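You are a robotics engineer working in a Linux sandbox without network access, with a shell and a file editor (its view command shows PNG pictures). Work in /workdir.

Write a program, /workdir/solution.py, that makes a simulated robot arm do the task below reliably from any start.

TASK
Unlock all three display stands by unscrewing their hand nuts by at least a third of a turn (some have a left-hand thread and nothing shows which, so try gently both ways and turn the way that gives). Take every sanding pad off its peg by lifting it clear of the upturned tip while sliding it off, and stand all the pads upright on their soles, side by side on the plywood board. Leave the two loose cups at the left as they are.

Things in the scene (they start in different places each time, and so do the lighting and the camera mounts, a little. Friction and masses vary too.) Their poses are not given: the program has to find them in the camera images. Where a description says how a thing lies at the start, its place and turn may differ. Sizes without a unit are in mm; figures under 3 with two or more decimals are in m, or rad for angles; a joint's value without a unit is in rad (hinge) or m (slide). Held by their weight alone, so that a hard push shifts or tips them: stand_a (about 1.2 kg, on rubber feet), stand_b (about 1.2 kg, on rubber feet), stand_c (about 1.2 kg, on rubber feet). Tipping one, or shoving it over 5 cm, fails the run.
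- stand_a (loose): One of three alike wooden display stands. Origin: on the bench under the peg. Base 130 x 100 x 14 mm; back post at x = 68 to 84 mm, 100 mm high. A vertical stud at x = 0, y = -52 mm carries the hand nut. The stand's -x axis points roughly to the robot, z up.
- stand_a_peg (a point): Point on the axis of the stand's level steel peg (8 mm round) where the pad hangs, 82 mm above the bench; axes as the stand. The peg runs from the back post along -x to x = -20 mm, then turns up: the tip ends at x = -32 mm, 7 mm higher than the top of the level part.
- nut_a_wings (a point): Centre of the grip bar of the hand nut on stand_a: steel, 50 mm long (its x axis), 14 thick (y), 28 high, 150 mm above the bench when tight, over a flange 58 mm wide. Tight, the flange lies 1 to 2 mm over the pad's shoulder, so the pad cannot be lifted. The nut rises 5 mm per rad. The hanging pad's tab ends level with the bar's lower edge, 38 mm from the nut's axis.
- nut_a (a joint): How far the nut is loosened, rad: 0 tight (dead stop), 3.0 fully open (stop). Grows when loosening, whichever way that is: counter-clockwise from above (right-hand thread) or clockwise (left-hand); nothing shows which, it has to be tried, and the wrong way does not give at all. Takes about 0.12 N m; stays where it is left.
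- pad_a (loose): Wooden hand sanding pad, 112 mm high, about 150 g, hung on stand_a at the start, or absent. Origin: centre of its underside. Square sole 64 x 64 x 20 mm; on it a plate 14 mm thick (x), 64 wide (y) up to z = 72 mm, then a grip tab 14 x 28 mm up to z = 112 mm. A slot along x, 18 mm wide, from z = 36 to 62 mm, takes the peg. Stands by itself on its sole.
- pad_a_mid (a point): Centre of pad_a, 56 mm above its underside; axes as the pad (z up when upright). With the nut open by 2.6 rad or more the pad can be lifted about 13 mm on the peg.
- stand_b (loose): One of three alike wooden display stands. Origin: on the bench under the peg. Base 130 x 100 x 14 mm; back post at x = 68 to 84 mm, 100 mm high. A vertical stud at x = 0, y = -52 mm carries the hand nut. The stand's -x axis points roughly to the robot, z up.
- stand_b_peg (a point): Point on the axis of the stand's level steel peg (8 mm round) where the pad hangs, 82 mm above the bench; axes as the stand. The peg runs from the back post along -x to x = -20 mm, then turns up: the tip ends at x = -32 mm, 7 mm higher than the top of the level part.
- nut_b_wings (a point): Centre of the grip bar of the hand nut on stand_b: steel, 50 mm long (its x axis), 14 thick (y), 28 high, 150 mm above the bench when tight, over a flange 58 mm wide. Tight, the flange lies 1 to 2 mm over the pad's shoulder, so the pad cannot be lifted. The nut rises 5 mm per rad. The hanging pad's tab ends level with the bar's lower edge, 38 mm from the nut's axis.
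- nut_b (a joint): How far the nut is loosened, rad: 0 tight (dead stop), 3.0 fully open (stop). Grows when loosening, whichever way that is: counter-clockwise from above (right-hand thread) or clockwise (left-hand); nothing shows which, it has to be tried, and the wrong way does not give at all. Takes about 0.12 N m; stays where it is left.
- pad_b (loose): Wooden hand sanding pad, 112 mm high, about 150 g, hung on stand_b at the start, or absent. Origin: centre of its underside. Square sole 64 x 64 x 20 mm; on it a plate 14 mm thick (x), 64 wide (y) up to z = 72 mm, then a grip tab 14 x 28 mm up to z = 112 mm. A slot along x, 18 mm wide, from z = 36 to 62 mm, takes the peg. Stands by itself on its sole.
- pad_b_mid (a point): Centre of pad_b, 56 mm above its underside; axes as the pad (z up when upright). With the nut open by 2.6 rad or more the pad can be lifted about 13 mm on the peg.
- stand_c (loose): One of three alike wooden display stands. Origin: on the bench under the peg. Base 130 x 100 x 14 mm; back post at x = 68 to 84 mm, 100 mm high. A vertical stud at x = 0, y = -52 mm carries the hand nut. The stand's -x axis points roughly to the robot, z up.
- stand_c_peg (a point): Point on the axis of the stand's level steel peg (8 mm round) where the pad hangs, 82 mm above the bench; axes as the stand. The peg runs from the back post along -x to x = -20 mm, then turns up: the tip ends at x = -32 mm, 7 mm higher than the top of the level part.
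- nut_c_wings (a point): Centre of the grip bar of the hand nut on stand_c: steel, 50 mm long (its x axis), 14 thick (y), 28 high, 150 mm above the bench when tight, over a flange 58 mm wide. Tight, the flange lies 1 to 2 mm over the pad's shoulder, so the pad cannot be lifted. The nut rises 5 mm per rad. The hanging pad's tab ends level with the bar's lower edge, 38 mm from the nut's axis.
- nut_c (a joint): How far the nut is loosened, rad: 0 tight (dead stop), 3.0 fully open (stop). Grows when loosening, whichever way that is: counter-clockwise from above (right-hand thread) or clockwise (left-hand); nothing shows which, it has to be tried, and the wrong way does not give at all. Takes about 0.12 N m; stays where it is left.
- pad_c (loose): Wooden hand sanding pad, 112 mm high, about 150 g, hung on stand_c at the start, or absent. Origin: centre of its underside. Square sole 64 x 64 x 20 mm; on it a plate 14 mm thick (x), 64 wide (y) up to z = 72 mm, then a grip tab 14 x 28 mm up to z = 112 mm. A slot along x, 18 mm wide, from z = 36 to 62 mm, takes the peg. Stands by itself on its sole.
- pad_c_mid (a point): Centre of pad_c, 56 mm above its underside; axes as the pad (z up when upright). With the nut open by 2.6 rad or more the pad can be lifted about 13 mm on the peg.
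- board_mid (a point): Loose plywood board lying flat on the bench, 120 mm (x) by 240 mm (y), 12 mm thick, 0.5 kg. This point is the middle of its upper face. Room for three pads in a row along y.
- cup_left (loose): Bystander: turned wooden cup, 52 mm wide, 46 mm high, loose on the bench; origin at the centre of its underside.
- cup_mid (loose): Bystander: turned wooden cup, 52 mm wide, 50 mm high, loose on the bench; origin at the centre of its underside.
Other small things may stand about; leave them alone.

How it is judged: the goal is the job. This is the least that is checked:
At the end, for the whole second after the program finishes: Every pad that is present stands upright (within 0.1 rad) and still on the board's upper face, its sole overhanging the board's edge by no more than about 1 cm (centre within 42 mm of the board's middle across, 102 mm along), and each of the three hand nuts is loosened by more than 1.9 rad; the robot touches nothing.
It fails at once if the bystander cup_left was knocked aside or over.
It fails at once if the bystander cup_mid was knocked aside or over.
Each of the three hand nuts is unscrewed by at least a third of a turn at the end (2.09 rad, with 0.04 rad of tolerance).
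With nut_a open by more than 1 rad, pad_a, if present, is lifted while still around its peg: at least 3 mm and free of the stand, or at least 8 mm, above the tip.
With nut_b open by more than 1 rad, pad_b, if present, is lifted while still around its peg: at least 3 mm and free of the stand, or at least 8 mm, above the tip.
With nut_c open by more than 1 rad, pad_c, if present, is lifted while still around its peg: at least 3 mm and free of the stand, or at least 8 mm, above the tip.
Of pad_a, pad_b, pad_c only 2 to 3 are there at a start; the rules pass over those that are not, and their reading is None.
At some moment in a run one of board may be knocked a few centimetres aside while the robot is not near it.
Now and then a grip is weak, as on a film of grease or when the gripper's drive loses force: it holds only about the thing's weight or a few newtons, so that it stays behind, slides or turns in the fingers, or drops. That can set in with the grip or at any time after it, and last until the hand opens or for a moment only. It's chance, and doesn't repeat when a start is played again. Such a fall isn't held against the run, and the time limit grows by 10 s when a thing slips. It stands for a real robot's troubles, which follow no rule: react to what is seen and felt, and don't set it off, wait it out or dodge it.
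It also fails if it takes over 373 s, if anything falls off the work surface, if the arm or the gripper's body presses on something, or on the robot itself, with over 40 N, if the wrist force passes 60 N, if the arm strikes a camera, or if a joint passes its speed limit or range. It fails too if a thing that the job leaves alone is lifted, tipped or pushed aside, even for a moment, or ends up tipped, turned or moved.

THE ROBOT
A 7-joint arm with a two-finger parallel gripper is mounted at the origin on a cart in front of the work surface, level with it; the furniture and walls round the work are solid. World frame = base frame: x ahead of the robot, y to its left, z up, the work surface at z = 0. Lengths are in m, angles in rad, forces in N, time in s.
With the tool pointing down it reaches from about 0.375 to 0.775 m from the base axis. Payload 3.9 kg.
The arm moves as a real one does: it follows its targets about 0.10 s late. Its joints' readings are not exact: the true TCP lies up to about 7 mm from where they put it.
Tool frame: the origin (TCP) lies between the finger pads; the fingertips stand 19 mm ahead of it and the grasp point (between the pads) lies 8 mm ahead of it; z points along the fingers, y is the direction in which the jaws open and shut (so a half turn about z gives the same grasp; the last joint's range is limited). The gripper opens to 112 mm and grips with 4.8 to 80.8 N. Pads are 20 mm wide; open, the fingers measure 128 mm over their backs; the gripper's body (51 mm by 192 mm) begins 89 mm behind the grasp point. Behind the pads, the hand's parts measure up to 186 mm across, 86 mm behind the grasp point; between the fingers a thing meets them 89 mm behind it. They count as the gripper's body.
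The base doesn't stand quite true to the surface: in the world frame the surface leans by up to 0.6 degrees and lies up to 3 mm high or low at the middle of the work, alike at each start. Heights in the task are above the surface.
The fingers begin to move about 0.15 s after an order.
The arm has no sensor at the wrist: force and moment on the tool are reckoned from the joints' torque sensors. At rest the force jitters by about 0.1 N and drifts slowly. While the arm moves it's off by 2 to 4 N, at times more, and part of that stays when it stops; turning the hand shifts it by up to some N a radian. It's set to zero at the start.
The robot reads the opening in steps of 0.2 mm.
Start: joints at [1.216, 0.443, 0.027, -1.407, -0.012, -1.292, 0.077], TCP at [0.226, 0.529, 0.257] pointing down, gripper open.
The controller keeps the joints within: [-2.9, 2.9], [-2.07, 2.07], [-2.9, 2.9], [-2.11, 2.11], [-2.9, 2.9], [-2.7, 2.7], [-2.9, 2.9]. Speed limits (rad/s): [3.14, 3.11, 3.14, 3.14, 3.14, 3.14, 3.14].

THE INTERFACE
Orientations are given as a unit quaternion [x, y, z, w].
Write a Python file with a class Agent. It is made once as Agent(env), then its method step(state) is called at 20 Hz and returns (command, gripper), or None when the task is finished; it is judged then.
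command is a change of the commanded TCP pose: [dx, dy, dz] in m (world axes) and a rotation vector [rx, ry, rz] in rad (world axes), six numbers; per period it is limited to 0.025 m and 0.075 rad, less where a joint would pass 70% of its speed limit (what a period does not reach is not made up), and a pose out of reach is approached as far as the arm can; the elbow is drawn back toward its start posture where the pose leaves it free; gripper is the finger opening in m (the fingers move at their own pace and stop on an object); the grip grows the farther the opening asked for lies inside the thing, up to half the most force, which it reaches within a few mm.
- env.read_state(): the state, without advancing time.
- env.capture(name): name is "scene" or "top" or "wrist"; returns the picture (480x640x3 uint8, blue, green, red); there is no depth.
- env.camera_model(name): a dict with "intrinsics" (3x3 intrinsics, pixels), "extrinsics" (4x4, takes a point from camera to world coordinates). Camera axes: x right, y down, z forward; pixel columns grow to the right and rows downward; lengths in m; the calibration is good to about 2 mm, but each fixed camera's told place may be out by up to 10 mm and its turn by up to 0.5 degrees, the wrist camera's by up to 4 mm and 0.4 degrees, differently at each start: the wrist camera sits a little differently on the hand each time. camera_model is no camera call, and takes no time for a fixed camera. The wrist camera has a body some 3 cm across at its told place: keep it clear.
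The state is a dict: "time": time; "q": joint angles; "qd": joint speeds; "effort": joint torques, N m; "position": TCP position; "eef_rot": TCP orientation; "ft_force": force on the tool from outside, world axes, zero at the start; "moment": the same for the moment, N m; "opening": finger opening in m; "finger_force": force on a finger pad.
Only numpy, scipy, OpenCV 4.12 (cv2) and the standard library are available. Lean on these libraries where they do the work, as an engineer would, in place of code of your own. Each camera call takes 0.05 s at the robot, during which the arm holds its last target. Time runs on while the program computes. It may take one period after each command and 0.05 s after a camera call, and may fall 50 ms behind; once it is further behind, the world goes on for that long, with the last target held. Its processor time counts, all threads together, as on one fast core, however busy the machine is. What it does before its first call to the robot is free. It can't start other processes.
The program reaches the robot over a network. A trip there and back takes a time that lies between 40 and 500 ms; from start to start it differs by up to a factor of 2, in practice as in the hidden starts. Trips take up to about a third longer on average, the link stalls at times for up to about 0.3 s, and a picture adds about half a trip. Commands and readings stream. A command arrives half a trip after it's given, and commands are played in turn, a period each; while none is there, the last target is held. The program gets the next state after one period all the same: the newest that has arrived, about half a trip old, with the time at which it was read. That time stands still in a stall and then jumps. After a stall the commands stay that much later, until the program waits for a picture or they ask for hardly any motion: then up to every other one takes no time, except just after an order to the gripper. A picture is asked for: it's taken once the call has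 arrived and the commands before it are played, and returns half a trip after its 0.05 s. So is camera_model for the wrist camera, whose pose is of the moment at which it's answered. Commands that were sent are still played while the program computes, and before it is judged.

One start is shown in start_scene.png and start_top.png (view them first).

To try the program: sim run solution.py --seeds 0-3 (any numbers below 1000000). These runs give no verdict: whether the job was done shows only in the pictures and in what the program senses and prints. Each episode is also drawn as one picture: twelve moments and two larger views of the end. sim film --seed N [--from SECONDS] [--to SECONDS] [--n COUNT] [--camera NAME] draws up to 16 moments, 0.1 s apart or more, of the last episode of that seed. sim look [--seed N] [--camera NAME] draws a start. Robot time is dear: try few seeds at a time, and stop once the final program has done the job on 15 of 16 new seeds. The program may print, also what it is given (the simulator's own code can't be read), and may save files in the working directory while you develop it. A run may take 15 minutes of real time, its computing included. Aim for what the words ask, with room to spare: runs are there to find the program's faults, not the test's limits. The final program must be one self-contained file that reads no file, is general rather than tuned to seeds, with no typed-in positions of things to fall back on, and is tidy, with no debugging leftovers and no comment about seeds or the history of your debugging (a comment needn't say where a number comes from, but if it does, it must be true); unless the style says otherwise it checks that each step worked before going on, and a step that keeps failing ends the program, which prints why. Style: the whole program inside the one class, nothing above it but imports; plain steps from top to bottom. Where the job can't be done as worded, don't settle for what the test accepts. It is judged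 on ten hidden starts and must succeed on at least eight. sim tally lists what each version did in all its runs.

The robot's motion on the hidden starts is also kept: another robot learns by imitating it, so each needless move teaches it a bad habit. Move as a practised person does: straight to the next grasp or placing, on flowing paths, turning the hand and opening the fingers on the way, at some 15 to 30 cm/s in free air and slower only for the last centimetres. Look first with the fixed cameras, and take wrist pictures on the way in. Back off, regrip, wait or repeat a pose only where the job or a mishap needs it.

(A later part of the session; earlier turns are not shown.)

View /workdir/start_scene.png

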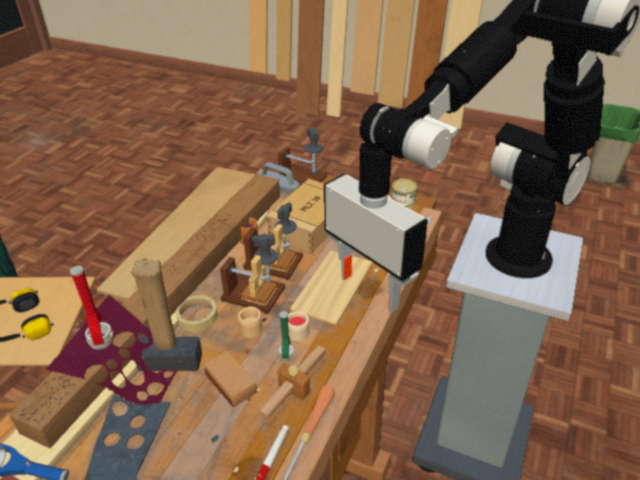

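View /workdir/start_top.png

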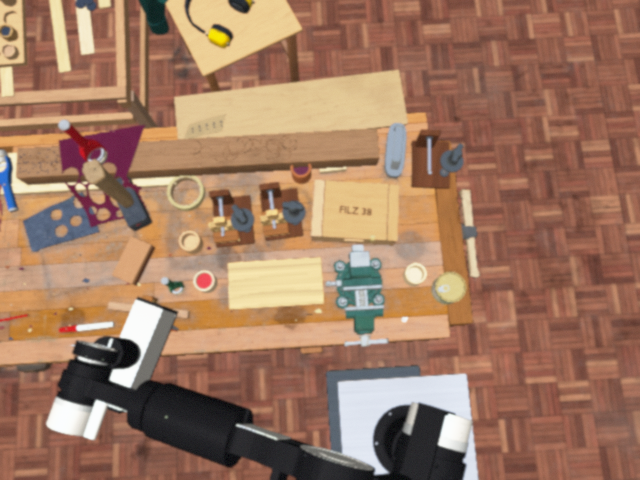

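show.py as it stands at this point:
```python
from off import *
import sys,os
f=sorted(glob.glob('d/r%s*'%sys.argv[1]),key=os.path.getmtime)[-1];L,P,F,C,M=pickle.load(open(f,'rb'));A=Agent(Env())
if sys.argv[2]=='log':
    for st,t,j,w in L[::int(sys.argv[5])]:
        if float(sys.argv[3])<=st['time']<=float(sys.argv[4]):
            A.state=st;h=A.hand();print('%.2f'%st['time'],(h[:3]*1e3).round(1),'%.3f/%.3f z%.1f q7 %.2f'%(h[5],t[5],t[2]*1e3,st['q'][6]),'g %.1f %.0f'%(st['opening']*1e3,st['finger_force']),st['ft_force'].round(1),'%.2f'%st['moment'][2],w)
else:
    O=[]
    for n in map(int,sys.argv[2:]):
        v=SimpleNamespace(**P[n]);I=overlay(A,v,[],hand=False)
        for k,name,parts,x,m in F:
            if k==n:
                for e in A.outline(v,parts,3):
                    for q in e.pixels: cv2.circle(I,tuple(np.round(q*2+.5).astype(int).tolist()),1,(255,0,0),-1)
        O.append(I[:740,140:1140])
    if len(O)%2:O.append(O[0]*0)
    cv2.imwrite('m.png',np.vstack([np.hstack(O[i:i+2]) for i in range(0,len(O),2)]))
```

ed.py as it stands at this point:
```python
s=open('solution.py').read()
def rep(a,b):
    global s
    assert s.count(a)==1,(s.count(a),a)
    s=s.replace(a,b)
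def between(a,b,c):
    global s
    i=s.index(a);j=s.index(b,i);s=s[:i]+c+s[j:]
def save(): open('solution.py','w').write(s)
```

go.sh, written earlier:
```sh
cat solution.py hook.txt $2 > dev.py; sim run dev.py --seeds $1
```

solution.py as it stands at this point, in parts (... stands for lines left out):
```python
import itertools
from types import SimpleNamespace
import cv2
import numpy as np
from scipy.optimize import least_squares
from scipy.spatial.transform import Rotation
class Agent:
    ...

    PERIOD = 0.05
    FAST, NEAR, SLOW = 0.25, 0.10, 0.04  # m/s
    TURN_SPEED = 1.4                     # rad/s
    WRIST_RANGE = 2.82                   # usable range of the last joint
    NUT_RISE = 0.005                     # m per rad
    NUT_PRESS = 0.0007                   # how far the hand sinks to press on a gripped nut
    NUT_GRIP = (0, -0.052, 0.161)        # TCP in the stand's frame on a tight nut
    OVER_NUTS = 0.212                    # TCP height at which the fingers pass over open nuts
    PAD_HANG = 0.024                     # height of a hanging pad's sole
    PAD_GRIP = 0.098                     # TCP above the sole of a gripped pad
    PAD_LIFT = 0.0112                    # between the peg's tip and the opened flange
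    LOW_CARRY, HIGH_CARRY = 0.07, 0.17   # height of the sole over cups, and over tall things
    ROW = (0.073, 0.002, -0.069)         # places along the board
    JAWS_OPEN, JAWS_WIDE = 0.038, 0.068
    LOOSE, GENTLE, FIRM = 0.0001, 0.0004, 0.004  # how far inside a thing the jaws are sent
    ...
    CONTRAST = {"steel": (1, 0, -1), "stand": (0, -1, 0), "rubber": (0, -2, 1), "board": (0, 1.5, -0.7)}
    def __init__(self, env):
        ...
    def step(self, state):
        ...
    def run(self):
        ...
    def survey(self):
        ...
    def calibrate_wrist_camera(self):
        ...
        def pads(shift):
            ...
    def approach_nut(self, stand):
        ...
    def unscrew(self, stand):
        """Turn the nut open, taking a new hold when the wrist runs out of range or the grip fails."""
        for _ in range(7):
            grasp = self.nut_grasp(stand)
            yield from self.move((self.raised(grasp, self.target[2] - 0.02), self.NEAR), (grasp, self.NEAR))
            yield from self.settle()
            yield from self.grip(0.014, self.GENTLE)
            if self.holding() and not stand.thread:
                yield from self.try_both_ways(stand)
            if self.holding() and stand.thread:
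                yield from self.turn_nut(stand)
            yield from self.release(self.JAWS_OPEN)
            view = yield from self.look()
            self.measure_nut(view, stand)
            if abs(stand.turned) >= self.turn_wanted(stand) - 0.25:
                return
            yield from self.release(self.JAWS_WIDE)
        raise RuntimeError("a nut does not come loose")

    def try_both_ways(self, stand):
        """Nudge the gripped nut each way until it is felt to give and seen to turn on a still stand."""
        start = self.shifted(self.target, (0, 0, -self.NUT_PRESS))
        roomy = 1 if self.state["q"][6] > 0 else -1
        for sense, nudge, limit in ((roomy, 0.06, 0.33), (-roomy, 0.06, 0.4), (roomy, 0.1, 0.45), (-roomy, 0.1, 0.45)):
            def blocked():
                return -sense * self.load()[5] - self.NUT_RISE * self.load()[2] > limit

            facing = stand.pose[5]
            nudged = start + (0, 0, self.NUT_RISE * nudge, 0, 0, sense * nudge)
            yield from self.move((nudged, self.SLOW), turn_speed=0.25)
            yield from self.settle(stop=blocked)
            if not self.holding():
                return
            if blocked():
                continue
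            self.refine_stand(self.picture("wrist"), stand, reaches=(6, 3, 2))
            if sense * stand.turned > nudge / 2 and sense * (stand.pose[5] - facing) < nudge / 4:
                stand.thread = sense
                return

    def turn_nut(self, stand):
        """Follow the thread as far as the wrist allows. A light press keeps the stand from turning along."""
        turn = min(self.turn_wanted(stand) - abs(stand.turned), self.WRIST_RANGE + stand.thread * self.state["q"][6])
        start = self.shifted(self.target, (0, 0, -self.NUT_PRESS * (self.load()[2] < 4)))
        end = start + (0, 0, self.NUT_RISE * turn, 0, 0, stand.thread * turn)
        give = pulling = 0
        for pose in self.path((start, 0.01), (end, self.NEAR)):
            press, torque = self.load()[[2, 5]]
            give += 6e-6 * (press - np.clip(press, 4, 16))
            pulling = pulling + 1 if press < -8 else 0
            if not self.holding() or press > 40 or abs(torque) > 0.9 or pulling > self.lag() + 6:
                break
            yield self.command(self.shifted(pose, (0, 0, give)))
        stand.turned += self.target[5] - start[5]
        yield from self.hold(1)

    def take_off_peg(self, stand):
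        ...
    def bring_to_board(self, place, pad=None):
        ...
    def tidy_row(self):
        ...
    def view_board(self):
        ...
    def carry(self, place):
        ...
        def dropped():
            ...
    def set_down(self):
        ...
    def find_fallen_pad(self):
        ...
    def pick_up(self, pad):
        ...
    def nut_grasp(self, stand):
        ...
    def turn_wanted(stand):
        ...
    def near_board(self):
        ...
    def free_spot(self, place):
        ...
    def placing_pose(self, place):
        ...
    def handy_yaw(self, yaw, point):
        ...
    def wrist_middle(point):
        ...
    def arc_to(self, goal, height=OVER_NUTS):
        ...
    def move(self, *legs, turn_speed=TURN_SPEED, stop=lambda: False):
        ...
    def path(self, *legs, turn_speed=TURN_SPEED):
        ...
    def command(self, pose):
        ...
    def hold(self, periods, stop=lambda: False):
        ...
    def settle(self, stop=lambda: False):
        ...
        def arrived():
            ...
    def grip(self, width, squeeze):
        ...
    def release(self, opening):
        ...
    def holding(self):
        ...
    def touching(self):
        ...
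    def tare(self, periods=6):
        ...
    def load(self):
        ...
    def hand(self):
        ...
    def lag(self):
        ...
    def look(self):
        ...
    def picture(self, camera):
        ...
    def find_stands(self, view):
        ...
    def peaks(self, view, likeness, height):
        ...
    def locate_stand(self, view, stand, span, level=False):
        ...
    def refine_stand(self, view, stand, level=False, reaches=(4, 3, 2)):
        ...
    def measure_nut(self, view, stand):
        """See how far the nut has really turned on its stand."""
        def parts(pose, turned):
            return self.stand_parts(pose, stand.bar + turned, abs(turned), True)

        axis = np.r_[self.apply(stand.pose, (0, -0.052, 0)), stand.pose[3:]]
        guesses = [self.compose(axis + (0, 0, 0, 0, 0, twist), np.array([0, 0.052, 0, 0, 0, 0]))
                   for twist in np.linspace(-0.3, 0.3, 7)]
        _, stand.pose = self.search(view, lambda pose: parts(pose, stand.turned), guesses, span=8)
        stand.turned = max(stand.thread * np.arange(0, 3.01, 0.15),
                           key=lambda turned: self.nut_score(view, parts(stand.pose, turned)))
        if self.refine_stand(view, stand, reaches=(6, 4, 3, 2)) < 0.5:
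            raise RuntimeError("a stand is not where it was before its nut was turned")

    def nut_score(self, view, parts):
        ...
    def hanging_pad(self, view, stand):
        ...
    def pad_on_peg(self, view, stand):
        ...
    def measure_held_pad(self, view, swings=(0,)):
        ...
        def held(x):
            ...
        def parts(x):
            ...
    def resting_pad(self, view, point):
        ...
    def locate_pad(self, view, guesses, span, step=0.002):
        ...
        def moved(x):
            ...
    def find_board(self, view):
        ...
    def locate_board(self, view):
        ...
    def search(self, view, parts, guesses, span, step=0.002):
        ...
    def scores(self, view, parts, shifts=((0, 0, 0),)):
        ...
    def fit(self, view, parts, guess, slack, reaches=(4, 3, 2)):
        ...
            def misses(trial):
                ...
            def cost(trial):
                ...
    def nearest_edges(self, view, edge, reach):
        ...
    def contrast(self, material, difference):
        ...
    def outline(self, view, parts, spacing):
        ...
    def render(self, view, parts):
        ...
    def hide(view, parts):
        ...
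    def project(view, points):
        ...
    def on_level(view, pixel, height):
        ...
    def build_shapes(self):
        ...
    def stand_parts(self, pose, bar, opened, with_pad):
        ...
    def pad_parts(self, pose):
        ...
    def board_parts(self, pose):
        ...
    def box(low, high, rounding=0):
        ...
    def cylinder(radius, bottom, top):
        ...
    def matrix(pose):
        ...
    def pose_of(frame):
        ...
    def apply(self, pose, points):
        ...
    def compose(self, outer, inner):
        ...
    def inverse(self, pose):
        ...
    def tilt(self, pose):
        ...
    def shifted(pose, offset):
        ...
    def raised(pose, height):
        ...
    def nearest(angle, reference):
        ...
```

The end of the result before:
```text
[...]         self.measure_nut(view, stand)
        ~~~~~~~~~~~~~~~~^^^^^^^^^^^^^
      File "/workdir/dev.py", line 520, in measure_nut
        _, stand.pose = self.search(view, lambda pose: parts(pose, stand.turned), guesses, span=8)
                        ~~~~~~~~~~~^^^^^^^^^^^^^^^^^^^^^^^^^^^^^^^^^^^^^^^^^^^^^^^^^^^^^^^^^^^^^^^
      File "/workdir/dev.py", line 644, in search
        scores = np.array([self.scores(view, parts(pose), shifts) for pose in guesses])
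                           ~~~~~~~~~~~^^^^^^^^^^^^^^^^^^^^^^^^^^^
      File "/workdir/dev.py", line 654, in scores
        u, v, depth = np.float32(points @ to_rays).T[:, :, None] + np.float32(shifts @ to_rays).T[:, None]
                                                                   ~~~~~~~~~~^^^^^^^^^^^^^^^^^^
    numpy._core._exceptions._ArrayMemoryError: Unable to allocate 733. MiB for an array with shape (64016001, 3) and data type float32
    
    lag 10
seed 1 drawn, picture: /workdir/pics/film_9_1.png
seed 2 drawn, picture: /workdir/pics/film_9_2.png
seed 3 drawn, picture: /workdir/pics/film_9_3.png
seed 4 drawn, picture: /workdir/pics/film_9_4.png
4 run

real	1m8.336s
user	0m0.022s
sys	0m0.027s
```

```bash
cd /workdir; sed -i 's/guesses, span=8)/guesses, span=0.006)/' solution.py; grep -n "span=" solution.py | cut -c1-150;  python3 show.py 56218_19346 log 4.8 14 3
```

```text
100:            if self.locate_stand(view, stand, span=0.03) > 0.6:
273:        return self.locate_pad(view, [np.r_[pad[:2], self.board[2], 0, 0, pad[5]]], span=0.012)[1]
477:            score, pose = self.search(view, lambda p: self.stand_parts(p, 0, 0, True), guesses, span=0.028, step=0.004)
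480:            if new and score > 15 and self.locate_stand(view, stand, span=0.004, level=True) > 0.55:
520:        _, stand.pose = self.search(view, lambda pose: parts(pose, stand.turned), guesses, span=0.006)
547:        _, pad = self.locate_pad(view, guesses, span=0.008)
585:                best = max(best, self.locate_pad(view, guesses, span=0.042, step=0.003), key=lambda found: found[0])
610:        _, pose = self.search(view, self.board_parts, guesses, span=0.044, step=0.004)
633:                _, seen = self.locate_pad(view, [self.compose(pose, pad)], span=0.034)
4.82 [535.1 376.5 203. ] 0.572/0.611 z160.6 q7 0.08 g 38.0 0 [-0.8  0.1  1.3] 0.03 unscrew/move
4.97 [536.4 373.1 187.7] 0.603/0.611 z159.9 q7 0.05 g 38.0 0 [-0.7 -0.9  0.7] -0.04 unscrew/settle/hold
5.11 [536.5 372.6 173.3] 0.610/0.611 z159.9 q7 0.05 g 38.0 0 [-1.1  0.7  1.8] 0.11 unscrew/settle/hold
5.28 [536.1 372.7 161.6] 0.613/0.611 z159.9 q7 0.05 g 38.0 0 [-0.5  0.5  0.2] 0.06 unscrew/grip/hold
5.43 [536.4 372.9 159.9] 0.613/0.611 z159.9 q7 0.05 g 38.0 0 [-1.3 -0.5  1.8] 0.01 unscrew/grip/hold
5.57 [536.3 372.9 159.3] 0.612/0.611 z159.9 q7 0.05 g 38.0 0 [-1.   0.1  1.7] 0.04 unscrew/grip/hold
5.72 [536.2 372.7 158.7] 0.612/0.611 z159.9 q7 0.05 g 38.0 0 [-1.8  0.   1.7] 0.07 unscrew/grip/hold
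5.86 [536.2 372.7 158.2] 0.612/0.611 z159.9 q7 0.06 g 30.2 0 [-1.6 -0.6  1.4] -0.01 unscrew/grip/hold
6.02 [536.5 372.1 157.9] 0.611/0.611 z159.9 q7 0.06 g 15.0 1 [ 0.2 -1.9 -2. ] 0.07 unscrew/grip/hold
6.17 [536.5 372.2 158.5] 0.610/0.619 z159.9 q7 0.06 g 14.0 18 [ 0.5 -0.2 -6.7] -0.11 unscrew/try_both_ways/move
6.32 [536.2 373.  159.1] 0.611/0.648 z159.7 q7 0.06 g 14.0 18 [-0.3  1.  -9.3] -0.06 unscrew/try_both_ways/move
6.47 [536.  373.3 159.5] 0.612/0.669 z159.5 q7 0.06 g 14.0 17 [ -0.1   0.9 -10.8] -0.08 unscrew/try_both_ways/move
6.61 [536.1 373.2 159.8] 0.614/0.671 z159.5 q7 0.06 g 14.0 16 [  0.1   0.9 -11.1] -0.06 unscrew/try_both_ways/settle/hold
6.74 [536.3 372.9 160.1] 0.635/0.671 z159.5 q7 0.04 g 14.0 17 [  0.4  -0.1 -10.3] -0.14 unscrew/try_both_ways/settle/hold
6.92 [536.4 372.6 160.2] 0.664/0.671 z159.5 q7 0.02 g 14.0 17 [  1.    0.5 -10.6] -0.12 unscrew/try_both_ways/move
7.60 [536.5 372.7 160.2] 0.672/0.656 z159.5 q7 0.01 g 14.0 18 [ 0.6 -1.2 -8.5] -0.21 unscrew/try_both_ways/move
7.75 [536.5 372.7 160.2] 0.672/0.621 z159.5 q7 0.01 g 14.0 18 [ 0.6 -1.6 -8.1] -0.23 unscrew/try_both_ways/move
7.88 [536.5 372.7 160.2] 0.670/0.584 z159.5 q7 0.02 g 14.0 17 [ 0.6 -1.9 -8.3] -0.23 unscrew/try_both_ways/move
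8.02 [536.5 372.7 160.2] 0.658/0.557 z159.5 q7 0.03 g 14.0 15 [ 1.2 -1.6 -8.4] -0.07 unscrew/try_both_ways/move
8.21 [536.3 372.6 160.2] 0.617/0.551 z159.5 q7 0.07 g 14.0 14 [ -1.3   1.6 -10.1] 0.19 unscrew/try_both_ways/move
8.35 [536.6 371.6 160.5] 0.580/0.551 z159.5 q7 0.10 g 14.0 14 [ -1.5   0.8 -11.2] 0.10 unscrew/try_both_ways/settle/hold
8.43 [536.3 371.6 160.7] 0.564/0.551 z159.5 q7 0.11 g 14.0 14 [ -1.2   2.1 -12.4] 0.16 unscrew/try_both_ways/settle/hold
9.18 [535.9 372.9 160.7] 0.551/0.559 z159.5 q7 0.13 g 14.0 14 [-3.3 -4.5 -3.5] -0.08 unscrew/try_both_ways/move
9.32 [535.7 373.2 160.5] 0.552/0.589 z159.5 q7 0.13 g 14.0 14 [-3.4 -2.9 -4.1] -0.04 unscrew/try_both_ways/move
9.47 [535.7 373.7 160.5] 0.553/0.626 z159.6 q7 0.13 g 14.0 15 [-3.3 -4.5 -3.2] -0.13 unscrew/try_both_ways/move
9.63 [536.4 373.5 160.3] 0.563/0.664 z159.6 q7 0.12 g 14.0 15 [-3.1 -3.4 -3.6] -0.11 unscrew/try_both_ways/move
9.78 [537.3 373.5 160. ] 0.592/0.698 z159.7 q7 0.10 g 14.0 15 [-4.9 -4.  -2.9] -0.09 unscrew/try_both_ways/move
9.93 [537.7 373.1 159.3] 0.626/0.711 z159.7 q7 0.06 g 14.0 14 [-2.4 -4.8 -0.1] -0.09 unscrew/try_both_ways/move
10.09 [537.8 372.1 158.4] 0.658/0.711 z159.7 q7 0.04 g 14.0 15 [-0.4 -4.8  2.8] -0.14 unscrew/try_both_ways/settle/hold
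10.21 [537.7 372.2 158.5] 0.683/0.711 z159.7 q7 0.01 g 14.0 19 [ 2.  -4.7  0.1] -0.51 unscrew/try_both_ways/settle/hold
10.39 [537.2 373.6 158.9] 0.708/0.704 z159.7 q7 -0.01 g 14.0 17 [ 2.8 -1.3 -4.6] -0.34 unscrew/try_both_ways/move
10.54 [536.5 373.8 159. ] 0.712/0.674 z159.7 q7 -0.01 g 14.0 15 [ 2.2  1.3 -7.5] -0.17 unscrew/try_both_ways/move
10.69 [536.4 373.7 159.3] 0.712/0.636 z159.7 q7 -0.01 g 14.0 15 [ 1.6  1.2 -9. ] -0.13 unscrew/try_both_ways/move
10.83 [536.4 373.7 159.5] 0.704/0.599 z159.7 q7 -0.00 g 14.0 14 [ 1.6  1.3 -9.1] 0.01 unscrew/try_both_ways/move
10.97 [536.6 372.9 159.5] 0.681/0.561 z159.7 q7 0.02 g 14.0 14 [-0.3  2.9 -9.8] 0.18 unscrew/try_both_ways/move
11.14 [536.3 371.6 159.9] 0.638/0.526 z159.7 q7 0.05 g 14.0 14 [ -0.3   1.6 -10.9] 0.12 unscrew/try_both_ways/move
11.29 [535.9 372.1 161.2] 0.601/0.512 z159.7 q7 0.09 g 14.0 14 [ -0.6   0.4 -12.2] 0.03 unscrew/try_both_ways/move
11.39 [536.  372.4 162.1] 0.576/0.511 z159.7 q7 0.11 g 14.0 14 [ -0.    1.5 -11.7] 0.11 unscrew/try_both_ways/settle/hold
11.58 [536.3 372.6 162.6] 0.531/0.511 z159.7 q7 0.15 g 14.0 14 [-1.6  0.3 -9.5] 0.15 unscrew/try_both_ways/settle/hold
11.74 [536.3 371.9 161.7] 0.513/0.511 z159.7 q7 0.17 g 14.0 14 [-4.2 -2.8 -4.7] 0.13 unscrew/try_both_ways/settle/hold
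12.36 [535.4 373.6 161.3] 0.512/0.510 z159.5 q7 0.17 g 14.0 14 [-3.8 -5.2 -1.7] -0.13 unscrew/turn_nut
12.54 [535.5 373.7 161.2] 0.512/0.445 z159.2 q7 0.17 g 14.0 14 [-4.1 -4.8 -0.6] -0.11 unscrew/turn_nut
12.66 [535.8 373.1 160.8] 0.511/0.259 z159.9 q7 0.17 g 14.0 14 [-5.5 -4.1  0.9] 0.08 unscrew/turn_nut
12.86 [535.8 373.2 160.7] 0.504/0.049 z160.9 q7 0.18 g 14.0 14 [-5.2 -3.3 -0.2] 0.16 unscrew/turn_nut
13.01 [535.5 373.1 159.6] 0.422/-0.161 z161.9 q7 0.26 g 14.0 15 [-8.7 -3.7  6.2] 0.08 unscrew/turn_nut
13.15 [536.7 373.1 160.8] 0.249/-0.371 z162.9 q7 0.41 g 14.0 14 [-10.3  -2.5   6.2] 0.16 unscrew/turn_nut
13.29 [537.4 373.2 161.2] 0.097/-0.581 z163.9 q7 0.55 g 14.0 15 [-9.9 -2.8  5.4] 0.14 unscrew/turn_nut
13.44 [537.4 373.1 162.1] -0.100/-0.791 z165.0 q7 0.73 g 14.0 15 [-10.5  -0.2   4.4] 0.25 unscrew/turn_nut
13.60 [537.3 373.  163.1] -0.320/-1.001 z166.0 q7 0.94 g 14.0 15 [-10.9  -0.8   5.6] 0.13 unscrew/turn_nut
13.73 [537.2 373.  163.9] -0.507/-1.211 z167.1 q7 1.11 g 14.0 15 [-11.6  -0.3   4.9] 0.08 unscrew/turn_nut
13.92 [537.  372.9 165.1] -0.764/-1.421 z168.1 q7 1.35 g 14.0 15 [-11.9   0.7   3.8] 0.03 unscrew/turn_nut
```

```bash
cd /workdir; python3 - <<'E'
from ed import *
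between("    NUT_PRESS","    NUT_GRIP","")
rep("-0.052, 0.161)","-0.052, 0.163)")
rep("yield from self.grip(0.014, self.GENTLE)","yield from self.grip_nut()")
rep("    def try_both_ways",'''    def grip_nut(self):
        """Close on the bar while sinking, until a light press is felt; it keeps the stand from turning along."""
        self.width, self.jaws = 0.014, 0.014 - self.GENTLE
        for _ in range(self.lag() + 50):
            if self.state["opening"] > 0.02:
                self.tare()
            elif self.holding() and self.touching():
                return
            yield self.command(self.shifted(self.target, (0, 0, -0.00012)))

    def try_both_ways''')
rep("start = self.shifted(self.target, (0, 0, -self.NUT_PRESS))","start = self.target")
rep("""            nudged = start + (0, 0, self.NUT_RISE * nudge, 0, 0, sense * nudge)
""","""            nudged = np.r_[self.target[:5], start + sense * nudge]
            nudged[2] += np.interp(self.load()[2], (-5, 5, 12, 25), (-0.0015, 0, 0, 0.001))
""")
rep("        start = self.target\n        roomy","        start = self.target[5]\n        roomy")
rep("start = self.shifted(self.target, (0, 0, -self.NUT_PRESS * (self.load()[2] < 4)))","start = self.target")
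rep("self.path((start, 0.01), (end, self.NEAR))","self.path((end, self.NEAR))")
save()
h=open('hook.txt').read().replace("s.cameras['top']['intrinsics'][0,0]*100","s.cameras['top']['extrinsics'][0,3]*1e5");open('hook.txt','w').write(h)
E
time sh go.sh 1-2
```

```text
seed 1: ran (81.89 s, 1.81 s of it while the program computed)
  peaks (forces smoothed over 0.04 s; joint_speed as a share of its limit): {'wrist_N': 46.09, 'joint_speed': 0.42}
  printed:
    ID 20644_19541
    0.6 #0 find_board [366.4 318.7  12.    0.    0.  -57.7] 1.00
    1.7 #1 calibrate_wrist_camera [-2.1  2.5  1.9] 0.95
    4.1 #2 locate_stand th0 [530.8 425.6  -0.8   7.3   1.8  97.2 -84.6] 0.99
    10.5 #3 try_both_ways th0[0.14 0.21 6.81 0.24] [531.5 424.7  -0.    8.2   1.1 107.5 -59.1] 0.97
    14.1 #4 measure_nut th-1 [  531.9   425.3    -0.6     6.4     0.8    96.3 -2730.7] 0.91
    18.2 #5 measure_held_pad [-0.2 -2.4  8.4] 0.70
    20.4 #6 measure_held_pad [ 2.9  4.7 33.1] 0.71
    20.4 #6 locate_board [370.7 310.7  10.3   0.1  -0.  -49.3] 0.99
    26.5 #7 locate_pad [ 0.2  2.1  3.5 -5.1  5.2 -2.1] 0.69
    29.4 #8 locate_stand th0 [558.6 300.8  -2.1   8.4   2.5  10.9 -51.8] 0.99
    35.0 #9 try_both_ways th0[-4.21 -3.4  12.24  0.14] [558.4 300.4  -0.7   8.    0.7  22.  -48.9] 0.95
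    38.0 #10 measure_nut th-1 [  558.6   300.1    -0.4     7.7     0.7    19.7 -1961.4] 0.88
    45.3 #11 measure_nut th-1 [  558.4   300.2    -0.4     9.9     1.3    18.4 -2478.1] 0.96
    48.1 #12 locate_stand th0 [ 527.2  -82.    -1.8   15.1    8.  -330.2  -96. ] 0.96
    52.6 #13 try_both_ways th0[-6.34  1.1  42.41 -0.33] [ 528.4  -82.    -2.    19.3    7.2 -342.9   44.9] 0.93
    53.8 #14 measure_nut th1 [ 528.3  -82.6   -2.3   16.     7.2 -344.3   31.3] 0.91
    62.7 #15 measure_nut th1 [ 527.6  -84.1   -2.4   17.3    7.  -305.1 2794.1] 0.94
    66.8 #16 measure_held_pad [ -1.4  -3.7 -10.5] 0.48
    The pad did not come along; looking for a new hold.
    68.5 #17 take_off_peg th1 [ 528.1  -84.1   -2.    19.5    5.9 -305.4 2797.6] 0.94
    68.5 #17 locate_pad [ 2.   3.9  5.4 -9.2 13.3  1.4] 0.69
    71.3 #18 measure_held_pad [ 2.  -0.5 16.4] 0.53
    75.8 #19 measure_held_pad [ 2.   2.5 28.3] 0.72
    75.8 #19 locate_board [355.8 296.6  10.6   0.   -0.  -73.6] 0.72
    75.8 #19 locate_board [355.  285.4  10.6   0.   -0.  -73.9] 0.98
    75.8 #19 locate_pad [0.3 0.6 5.5 4.8 1.4 8.8] 0.81
    79.4 #20 locate_pad [-0.1  2.2  3.2 -8.6  3.8 -4.8] 0.71
    Done: three nuts unscrewed, 2 pads on the board.
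    lag 11
seed 2: ran (105.4 s, 2.47 s of it while the program computed)
  peaks (forces smoothed over 0.04 s; joint_speed as a share of its limit): {'wrist_N': 39.97, 'joint_speed': 0.42}
  printed:
    ID 19614_19541
    0.6 #0 find_board [325.4 352.3  12.    0.   -0.   45. ] 0.94
    1.9 #1 calibrate_wrist_camera [-3.1 -0.7  0.6] 0.98
    4.3 #2 locate_stand th0 [546.8 427.2  -0.8   5.    0.1 -88.7 100.1] 0.98
    9.2 #3 try_both_ways th0[-10.85  -3.13  38.18  -0.41] [547.4 426.9  -0.    7.7  -0.2 -90.6  31.3] 0.94
    12.6 #4 measure_nut th1 [ 547.8  428.9    1.2   10.9    5.5  -91.3 2282.8] 0.93
    19.8 #5 measure_nut th1 [ 546.9  427.1   -0.4    5.9    0.4  -90.  2827.9] 0.97
    23.8 #6 measure_held_pad [ 1.4 -3.5 -8.4] 0.34
    The pad did not come along; looking for a new hold.
    25.6 #7 take_off_peg th1 [ 546.8  426.8   -0.2    8.7    1.2  -91.1 2922.7] 0.96
    25.6 #7 locate_pad [ 0.3  3.1 15.8 -4.  35.7 -9.1] 0.57
    27.3 #8 locate_pad [  1.5   3.4  13.4 -22.6   1.6 -87.5] 0.78
    27.3 #8 locate_pad [-0.   1.3 -3.8 14.1  8.4 -4.3] 0.34
    27.3 #8 locate_pad [ -1.4   0.1   3.2 -44.2  -8.6  -6.2] 0.29
    27.3 #8 locate_pad [ -0.6   1.7  -1.2 -29.4  32.2 -31.3] 0.41
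    27.3 #8 locate_pad [ -2.1  -1.3  -9.9 -29.5 -32.5 -71.8] 0.48
    27.3 #8 locate_pad [ -0.3   1.2  -0.2  30.1 -18.1 -73.2] 0.33
    34.4 #9 measure_held_pad [ 1.1  5.4 19.2] 0.72
    35.0 #10 measure_held_pad [ 0.3  0.8 11.4] 0.71
    35.0 #10 locate_board [314.9 353.4  11.2   0.   -0.   50.1] 0.93
    39.9 #11 locate_pad [ 0.5  1.4  2.9 -2.9  1.5 -7.1] 0.71
    42.6 #12 locate_stand th0 [544.  292.6  -2.3   3.2   0.  -84.3  99.4] 0.94
    49.0 #13 try_both_ways th0[-3.42 -0.42 15.2   0.26] [543.8 292.4  -0.9   4.   -1.5 -86.6 -40.1] 0.94
    52.6 #14 measure_nut th-1 [  543.7   294.2    -1.1     7.8     5.6   -86.  -2747. ] 0.90
    56.8 #15 measure_held_pad [-0.6  1.  12. ] 0.73
    59.0 #16 measure_held_pad [0.2 2.6 3.9] 0.69
    59.0 #16 locate_board [305.4 368.4  11.2  -0.    0.    2.5] 0.44
    59.0 #16 locate_board [343.1 334.   11.5   0.    0.   75.5] 0.99
    59.0 #16 locate_pad [ 0.   0.  -0.6 38.8  4.1  4. ] 0.81
    64.0 #17 locate_pad [-0.2 -0.7  3.4  9.4 -0.4 -3.1] 0.73
    67.6 #18 locate_stand th0 [ 510.7 -103.1   -4.    14.1   -2.8  226.2  -53. ] 1.00
    71.0 #19 try_both_ways th0[-2.53  5.08 14.8   0.11] [ 512.3 -103.2   -2.9   18.9   -5.4  206.4  -17.5] 0.94
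    73.6 #20 try_both_ways th0[1.11 2.57 2.75 0.15] [ 512.6 -104.6   -3.    14.2   -4.1  180.2  -31.6] 0.94
    76.8 #21 measure_nut th0 [ 511.5 -104.8   -2.1   13.5   -6.6  285.7    1.9] 0.93
    81.3 #22 try_both_ways th0[-2.97  1.03 19.4   0.22] [ 511.1 -105.2   -3.    15.6   -6.6  283.2  -29. ] 0.95
    83.6 #23 try_both_ways th0[-5.13 -2.67 31.84 -0.46] [ 511.2 -105.8   -3.    16.4   -7.4  305.1   19.2] 0.94
    85.5 #24 try_both_ways th0[ 0.57 -0.21  7.44  0.18] [ 511.2 -105.6   -3.    14.1   -7.   301.9  -98.3] 0.94
    89.0 #25 measure_nut th-1 [  512.2  -104.4    -3.2    19.9    -5.3   306.3 -2865.4] 0.91
    93.9 #26 measure_held_pad [ 1.7 -3.6 -3.5] 0.53
    98.5 #27 measure_held_pad [ 2.9 -1.6 -9.5] 0.55
    98.5 #27 locate_board [342.8 332.3  10.7  -0.    0.   73. ] 0.95
    103.0 #28 locate_pad [-0.2 -0.3  0.2  4.9  0.1 -6.7] 0.73
    Done: three nuts unscrewed, 3 pads on the board.
    lag 11
seed 1 drawn, picture: /workdir/pics/film_11_1.png
seed 2 drawn, picture: /workdir/pics/film_11_2.png
2 run

real	4m32.713s
user	0m0.072s
sys	0m0.023s
```

```bash
cd /workdir; python3 show.py 20644 log 49.5 60 5; echo; python3 show.py 19614 log 69 76.5 4;python3 show.py 19614 6 7 26 27
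```

View /workdir/m.png

```text
49.63 [ 511.  -134.6  161. ] 0.972/0.974 z159.8 q7 -1.16 g 38.0 0 [ 0.2 -0.6  1.3] -0.04 unscrew/grip_nut
49.88 [ 511.2 -133.2  161. ] 0.975/0.974 z159.2 q7 -1.16 g 38.0 0 [ 0.2 -1.7  1.1] -0.12 unscrew/grip_nut
50.15 [ 511.2 -133.6  160.5] 0.974/0.974 z158.6 q7 -1.16 g 17.7 0 [-0.6 -0.4  1.6] 0.02 unscrew/grip_nut
50.40 [ 510.8 -133.6  160.1] 0.974/0.967 z158.3 q7 -1.16 g 14.0 16 [-2.9  1.5  7.1] 0.02 unscrew/try_both_ways/move
50.66 [ 510.8 -133.8  160. ] 0.974/0.920 z158.3 q7 -1.17 g 14.0 16 [-2.8  0.9 14.9] -0.05 unscrew/try_both_ways/move
50.90 [ 510.6 -133.9  160. ] 0.959/0.914 z158.3 q7 -1.15 g 14.0 16 [-1.4  2.  17.2] 0.22 unscrew/try_both_ways/settle/hold
51.13 [ 510.3 -133.8  159.9] 0.925/0.916 z158.3 q7 -1.12 g 14.0 17 [-0.   2.3 21.5] 0.32 unscrew/try_both_ways/move
51.41 [ 510.3 -133.7  159.9] 0.919/0.964 z158.5 q7 -1.12 g 14.0 17 [-0.8  1.7 20.8] 0.38 unscrew/try_both_ways/move
51.62 [ 510.3 -133.7  159.9] 0.924/1.022 z158.8 q7 -1.12 g 14.0 16 [-0.3  1.7 20.7] 0.25 unscrew/try_both_ways/move
51.91 [ 510.8 -133.2  159.8] 0.977/1.034 z158.9 q7 -1.17 g 14.0 19 [-5.2  0.2 34.2] -0.32 unscrew/try_both_ways/settle/hold
52.14 [ 511.5 -133.9  159.7] 1.022/1.034 z158.9 q7 -1.21 g 14.0 22 [-6.6  0.7 45.9] -0.36 unscrew/turn_nut/hold
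52.88 [ 511.5 -133.9  159.6] 1.030/1.034 z158.9 q7 -1.22 g 14.0 23 [-6.4  0.2 44.1] -0.39 unscrew/release/hold
53.07 [ 511.5 -133.9  159.6] 1.031/1.034 z158.9 q7 -1.22 g 14.0 23 [-6.3  0.1 44.1] -0.37 unscrew/release/hold
53.38 [ 510.6 -133.5  158.7] 1.033/1.034 z158.9 q7 -1.22 g 34.8 0 [-0.1  0.7  0.9] 0.02 unscrew/release/hold
54.14 [ 510.7 -133.8  158.6] 1.033/1.034 z158.9 q7 -1.22 g 38.0 0 [-0.4  0.1  0.4] 0.03 unscrew/release/hold
54.39 [ 510.7 -133.8  158.6] 1.034/1.034 z158.9 q7 -1.22 g 42.4 0 [-0.6  0.2  0.3] 0.06 unscrew/release/hold
54.64 [ 510.7 -133.8  158.6] 1.034/0.950 z158.9 q7 -1.23 g 67.0 0 [-0.3 -0.   0.2] 0.04 unscrew/move
54.89 [ 510.7 -133.8  158.6] 1.034/0.614 z159.0 q7 -1.23 g 68.0 0 [-0.3 -0.2 -0. ] 0.02 unscrew/move
55.14 [ 511.3 -134.5  162.2] 0.864/0.264 z159.1 q7 -1.07 g 68.0 0 [-0.7  2.4 -0.4] 0.20 unscrew/move
55.36 [ 511.5 -134.7  163.5] 0.569/-0.086 z159.3 q7 -0.81 g 68.0 0 [-1.3  0.4 -1. ] 0.08 unscrew/move
55.63 [ 511.5 -134.6  163.5] 0.184/-0.436 z159.4 q7 -0.46 g 68.0 0 [-2.2  0.6 -1.4] 0.02 unscrew/move
55.89 [ 511.5 -134.6  163.5] -0.178/-0.786 z159.5 q7 -0.13 g 68.0 0 [-3.2  1.4 -0.6] -0.01 unscrew/move
56.10 [ 511.5 -134.7  163.5] -0.446/-1.136 z159.6 q7 0.12 g 68.0 0 [-3.7  2.  -0.8] -0.07 unscrew/move
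56.39 [ 511.5 -134.6  163.6] -0.843/-1.486 z159.7 q7 0.49 g 68.0 0 [-4.1  1.9 -1.4] -0.23 unscrew/move
56.64 [ 511.5 -134.6  163.6] -1.193/-1.836 z159.9 q7 0.81 g 68.0 0 [-4.4  2.9 -0.3] -0.32 unscrew/move
56.88 [ 511.5 -134.6  163.6] -1.531/-2.124 z160.0 q7 1.12 g 68.0 0 [-3.9  4.1 -0.7] -0.41 unscrew/move
57.08 [ 511.5 -134.7  163.7] -1.799/-2.151 z160.0 q7 1.37 g 68.0 0 [-3.4  4.6 -0.8] -0.45 unscrew/settle/hold
57.39 [ 511.4 -134.9  163.6] -2.131/-2.151 z160.0 q7 1.68 g 68.0 0 [-2.3  6.2  0. ] -0.52 unscrew/settle/hold
57.65 [ 512.2 -132.4  160.7] -2.148/-2.151 z160.0 q7 1.73 g 68.0 0 [-1.6  5.3  1. ] -0.43 unscrew/settle/hold
57.89 [ 511.3 -133.8  160.7] -2.150/-2.151 z159.5 q7 1.75 g 68.0 0 [-1.8  6.7  1. ] -0.52 unscrew/grip_nut
58.13 [ 511.2 -134.1  160.7] -2.151/-2.151 z158.9 q7 1.77 g 68.0 0 [-2.6  6.4  1.1] -0.56 unscrew/grip_nut
58.38 [ 511.1 -134.1  160.1] -2.151/-2.151 z158.3 q7 1.78 g 52.5 0 [-2.6  6.9  0.1] -0.59 unscrew/grip_nut
58.62 [ 511.1 -134.1  159.5] -2.151/-2.151 z157.7 q7 1.80 g 21.3 0 [-2.5  6.3  0.2] -0.52 unscrew/grip_nut
58.90 [ 510.8 -134.1  159.2] -2.151/-2.148 z157.2 q7 1.81 g 14.0 15 [-3.4  6.6  4.7] -0.41 unscrew/turn_nut
59.12 [ 510.9 -134.2  159.1] -2.151/-1.941 z158.3 q7 1.82 g 14.0 16 [-4.6  6.9  8.8] -0.43 unscrew/turn_nut
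59.39 [ 511.  -134.3  159.1] -2.138/-1.591 z160.0 q7 1.83 g 14.0 15 [-3.9  8.1 11.2] -0.69 unscrew/turn_nut
59.64 [ 511.4 -134.8  160. ] -1.952/-1.241 z161.8 q7 1.67 g 14.0 15 [-3.5  4.8 11.2] -0.57 unscrew/turn_nut
59.88 [ 511.7 -134.8  161.7] -1.619/-0.891 z163.5 q7 1.38 g 14.0 15 [-4.   4.9  8. ] -0.59 unscrew/turn_nut

69.17 [ 522.5 -155.7  158.3] -0.168/-0.168 z157.3 q7 -0.07 g 38.0 0 [-0.4 -2.2 -0.1] 0.01 unscrew/grip_nut
69.37 [ 522.5 -155.6  158.1] -0.168/-0.168 z156.8 q7 -0.07 g 32.2 0 [-1.2 -2.4  1.1] -0.04 unscrew/grip_nut
69.58 [ 522.5 -155.8  157.8] -0.168/-0.168 z156.4 q7 -0.06 g 14.3 1 [-1.7 -1.3  1. ] -0.10 unscrew/grip_nut
69.78 [ 522.6 -155.6  157.7] -0.168/-0.171 z156.1 q7 -0.06 g 14.0 17 [-3.2 -0.9  5.6] -0.14 unscrew/try_both_ways/move
69.98 [ 522.7 -155.9  157.6] -0.168/-0.205 z156.0 q7 -0.06 g 14.0 18 [-3.5 -0.4 11.3] -0.11 unscrew/try_both_ways/move
70.17 [ 522.7 -156.   157.5] -0.170/-0.228 z155.9 q7 -0.06 g 14.0 18 [-3.9  0.4 13.5] -0.08 unscrew/try_both_ways/move
70.38 [ 522.7 -156.   157.6] -0.196/-0.228 z155.9 q7 -0.04 g 14.0 18 [-4.5  1.3 17.1] 0.14 unscrew/try_both_ways/settle/hold
71.03 [ 522.7 -156.9  157.6] -0.225/-0.226 z155.9 q7 -0.01 g 14.0 20 [-0.3  2.7 13.3] 0.18 unscrew/try_both_ways/move
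71.25 [ 522.7 -156.9  157.6] -0.225/-0.191 z156.0 q7 -0.01 g 14.0 20 [-0.2  2.7 13.2] 0.19 unscrew/try_both_ways/move
71.41 [ 522.7 -156.9  157.6] -0.225/-0.141 z156.1 q7 -0.01 g 14.0 20 [-0.2  2.9 13.2] 0.17 unscrew/try_both_ways/move
71.64 [ 523.  -156.5  157.6] -0.203/-0.110 z156.1 q7 -0.03 g 14.0 17 [-4.3  0.1 16.8] -0.13 unscrew/try_both_ways/move
71.82 [ 523.5 -156.9  157.3] -0.162/-0.108 z156.1 q7 -0.07 g 14.0 21 [-6.6  1.1 28.8] -0.42 unscrew/try_both_ways/settle/hold
72.06 [ 523.9 -157.1  157.3] -0.119/-0.111 z156.2 q7 -0.10 g 14.0 23 [-3.1  1.  27.2] -0.54 unscrew/try_both_ways/move
72.25 [ 523.9 -157.1  157.3] -0.114/-0.146 z156.4 q7 -0.11 g 14.0 24 [-2.6  1.1 28.6] -0.58 unscrew/try_both_ways/move
72.45 [ 523.9 -157.1  157.3] -0.114/-0.196 z156.7 q7 -0.11 g 14.0 24 [-2.7  1.3 28.6] -0.58 unscrew/try_both_ways/move
72.63 [ 523.9 -157.2  157.3] -0.133/-0.245 z157.0 q7 -0.09 g 14.0 20 [-2.8  2.9 26.3] -0.28 unscrew/try_both_ways/move
72.86 [ 523.2 -157.2  157.5] -0.185/-0.268 z157.1 q7 -0.04 g 14.0 19 [ 0.8  1.8 15.7] 0.16 unscrew/try_both_ways/move
73.06 [ 522.1 -157.6  157.7] -0.235/-0.268 z157.1 q7 0.00 g 14.0 18 [-1.1  1.3  5.2] 0.05 unscrew/try_both_ways/settle/hold
73.73 [ 521.9 -157.5  157.9] -0.269/-0.266 z157.1 q7 0.03 g 14.0 17 [-3.7 -0.6  8.5] 0.10 unscrew/try_both_ways/move
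73.95 [ 521.9 -157.5  157.8] -0.269/-0.231 z157.1 q7 0.03 g 14.0 17 [-3.7 -0.5  8.6] 0.10 unscrew/try_both_ways/move
74.15 [ 521.9 -157.5  157.8] -0.269/-0.181 z157.0 q7 0.03 g 14.0 17 [-3.8 -0.5  8.7] 0.09 unscrew/try_both_ways/move
74.33 [ 522.2 -157.1  157.8] -0.246/-0.131 z156.9 q7 0.01 g 14.0 16 [-4.6 -1.7 14.2] -0.17 unscrew/try_both_ways/move
74.55 [ 522.7 -157.3  157.5] -0.192/-0.083 z156.8 q7 -0.04 g 14.0 18 [-6.  -3.4 17.8] -0.32 unscrew/try_both_ways/move
74.73 [ 523.7 -157.6  157.3] -0.149/-0.068 z156.8 q7 -0.08 g 14.0 21 [-3.5 -3.4 26.9] -0.53 unscrew/try_both_ways/move
74.95 [ 525.  -157.2  157.4] -0.097/-0.068 z156.8 q7 -0.12 g 14.0 20 [-1.1 -4.1 20.1] -0.54 unscrew/try_both_ways/settle/hold
75.15 [ 525.4 -157.   157.4] -0.076/-0.068 z156.8 q7 -0.14 g 14.0 20 [-0.3 -3.5 19.7] -0.51 unscrew/try_both_ways/settle/hold
75.35 [ 525.4 -157.   157.4] -0.074/-0.068 z156.8 q7 -0.14 g 14.0 21 [-0.5 -3.1 19.5] -0.53 unscrew/try_both_ways/settle/hold
75.54 [ 525.4 -157.   157.4] -0.074/-0.068 z156.8 q7 -0.14 g 14.0 21 [-0.7 -3.6 19.2] -0.55 unscrew/try_both_ways/settle/hold
75.73 [ 525.4 -157.   157.4] -0.073/-0.068 z156.8 q7 -0.14 g 14.0 21 [-0.8 -3.4 19.5] -0.58 unscrew/release/hold
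75.92 [ 525.4 -157.   157.4] -0.073/-0.068 z156.8 q7 -0.15 g 14.0 21 [-0.7 -3.8 19.8] -0.57 unscrew/release/hold
76.12 [ 524.5 -156.6  156.7] -0.070/-0.068 z156.8 q7 -0.15 g 17.7 0 [-0.2  0.1  2.6] -0.01 unscrew/release/hold
76.33 [ 522.8 -156.2  155.6] -0.068/-0.068 z156.8 q7 -0.15 g 37.0 0 [-0.7 -0.9  0.4] -0.02 unscrew/release/hold
```

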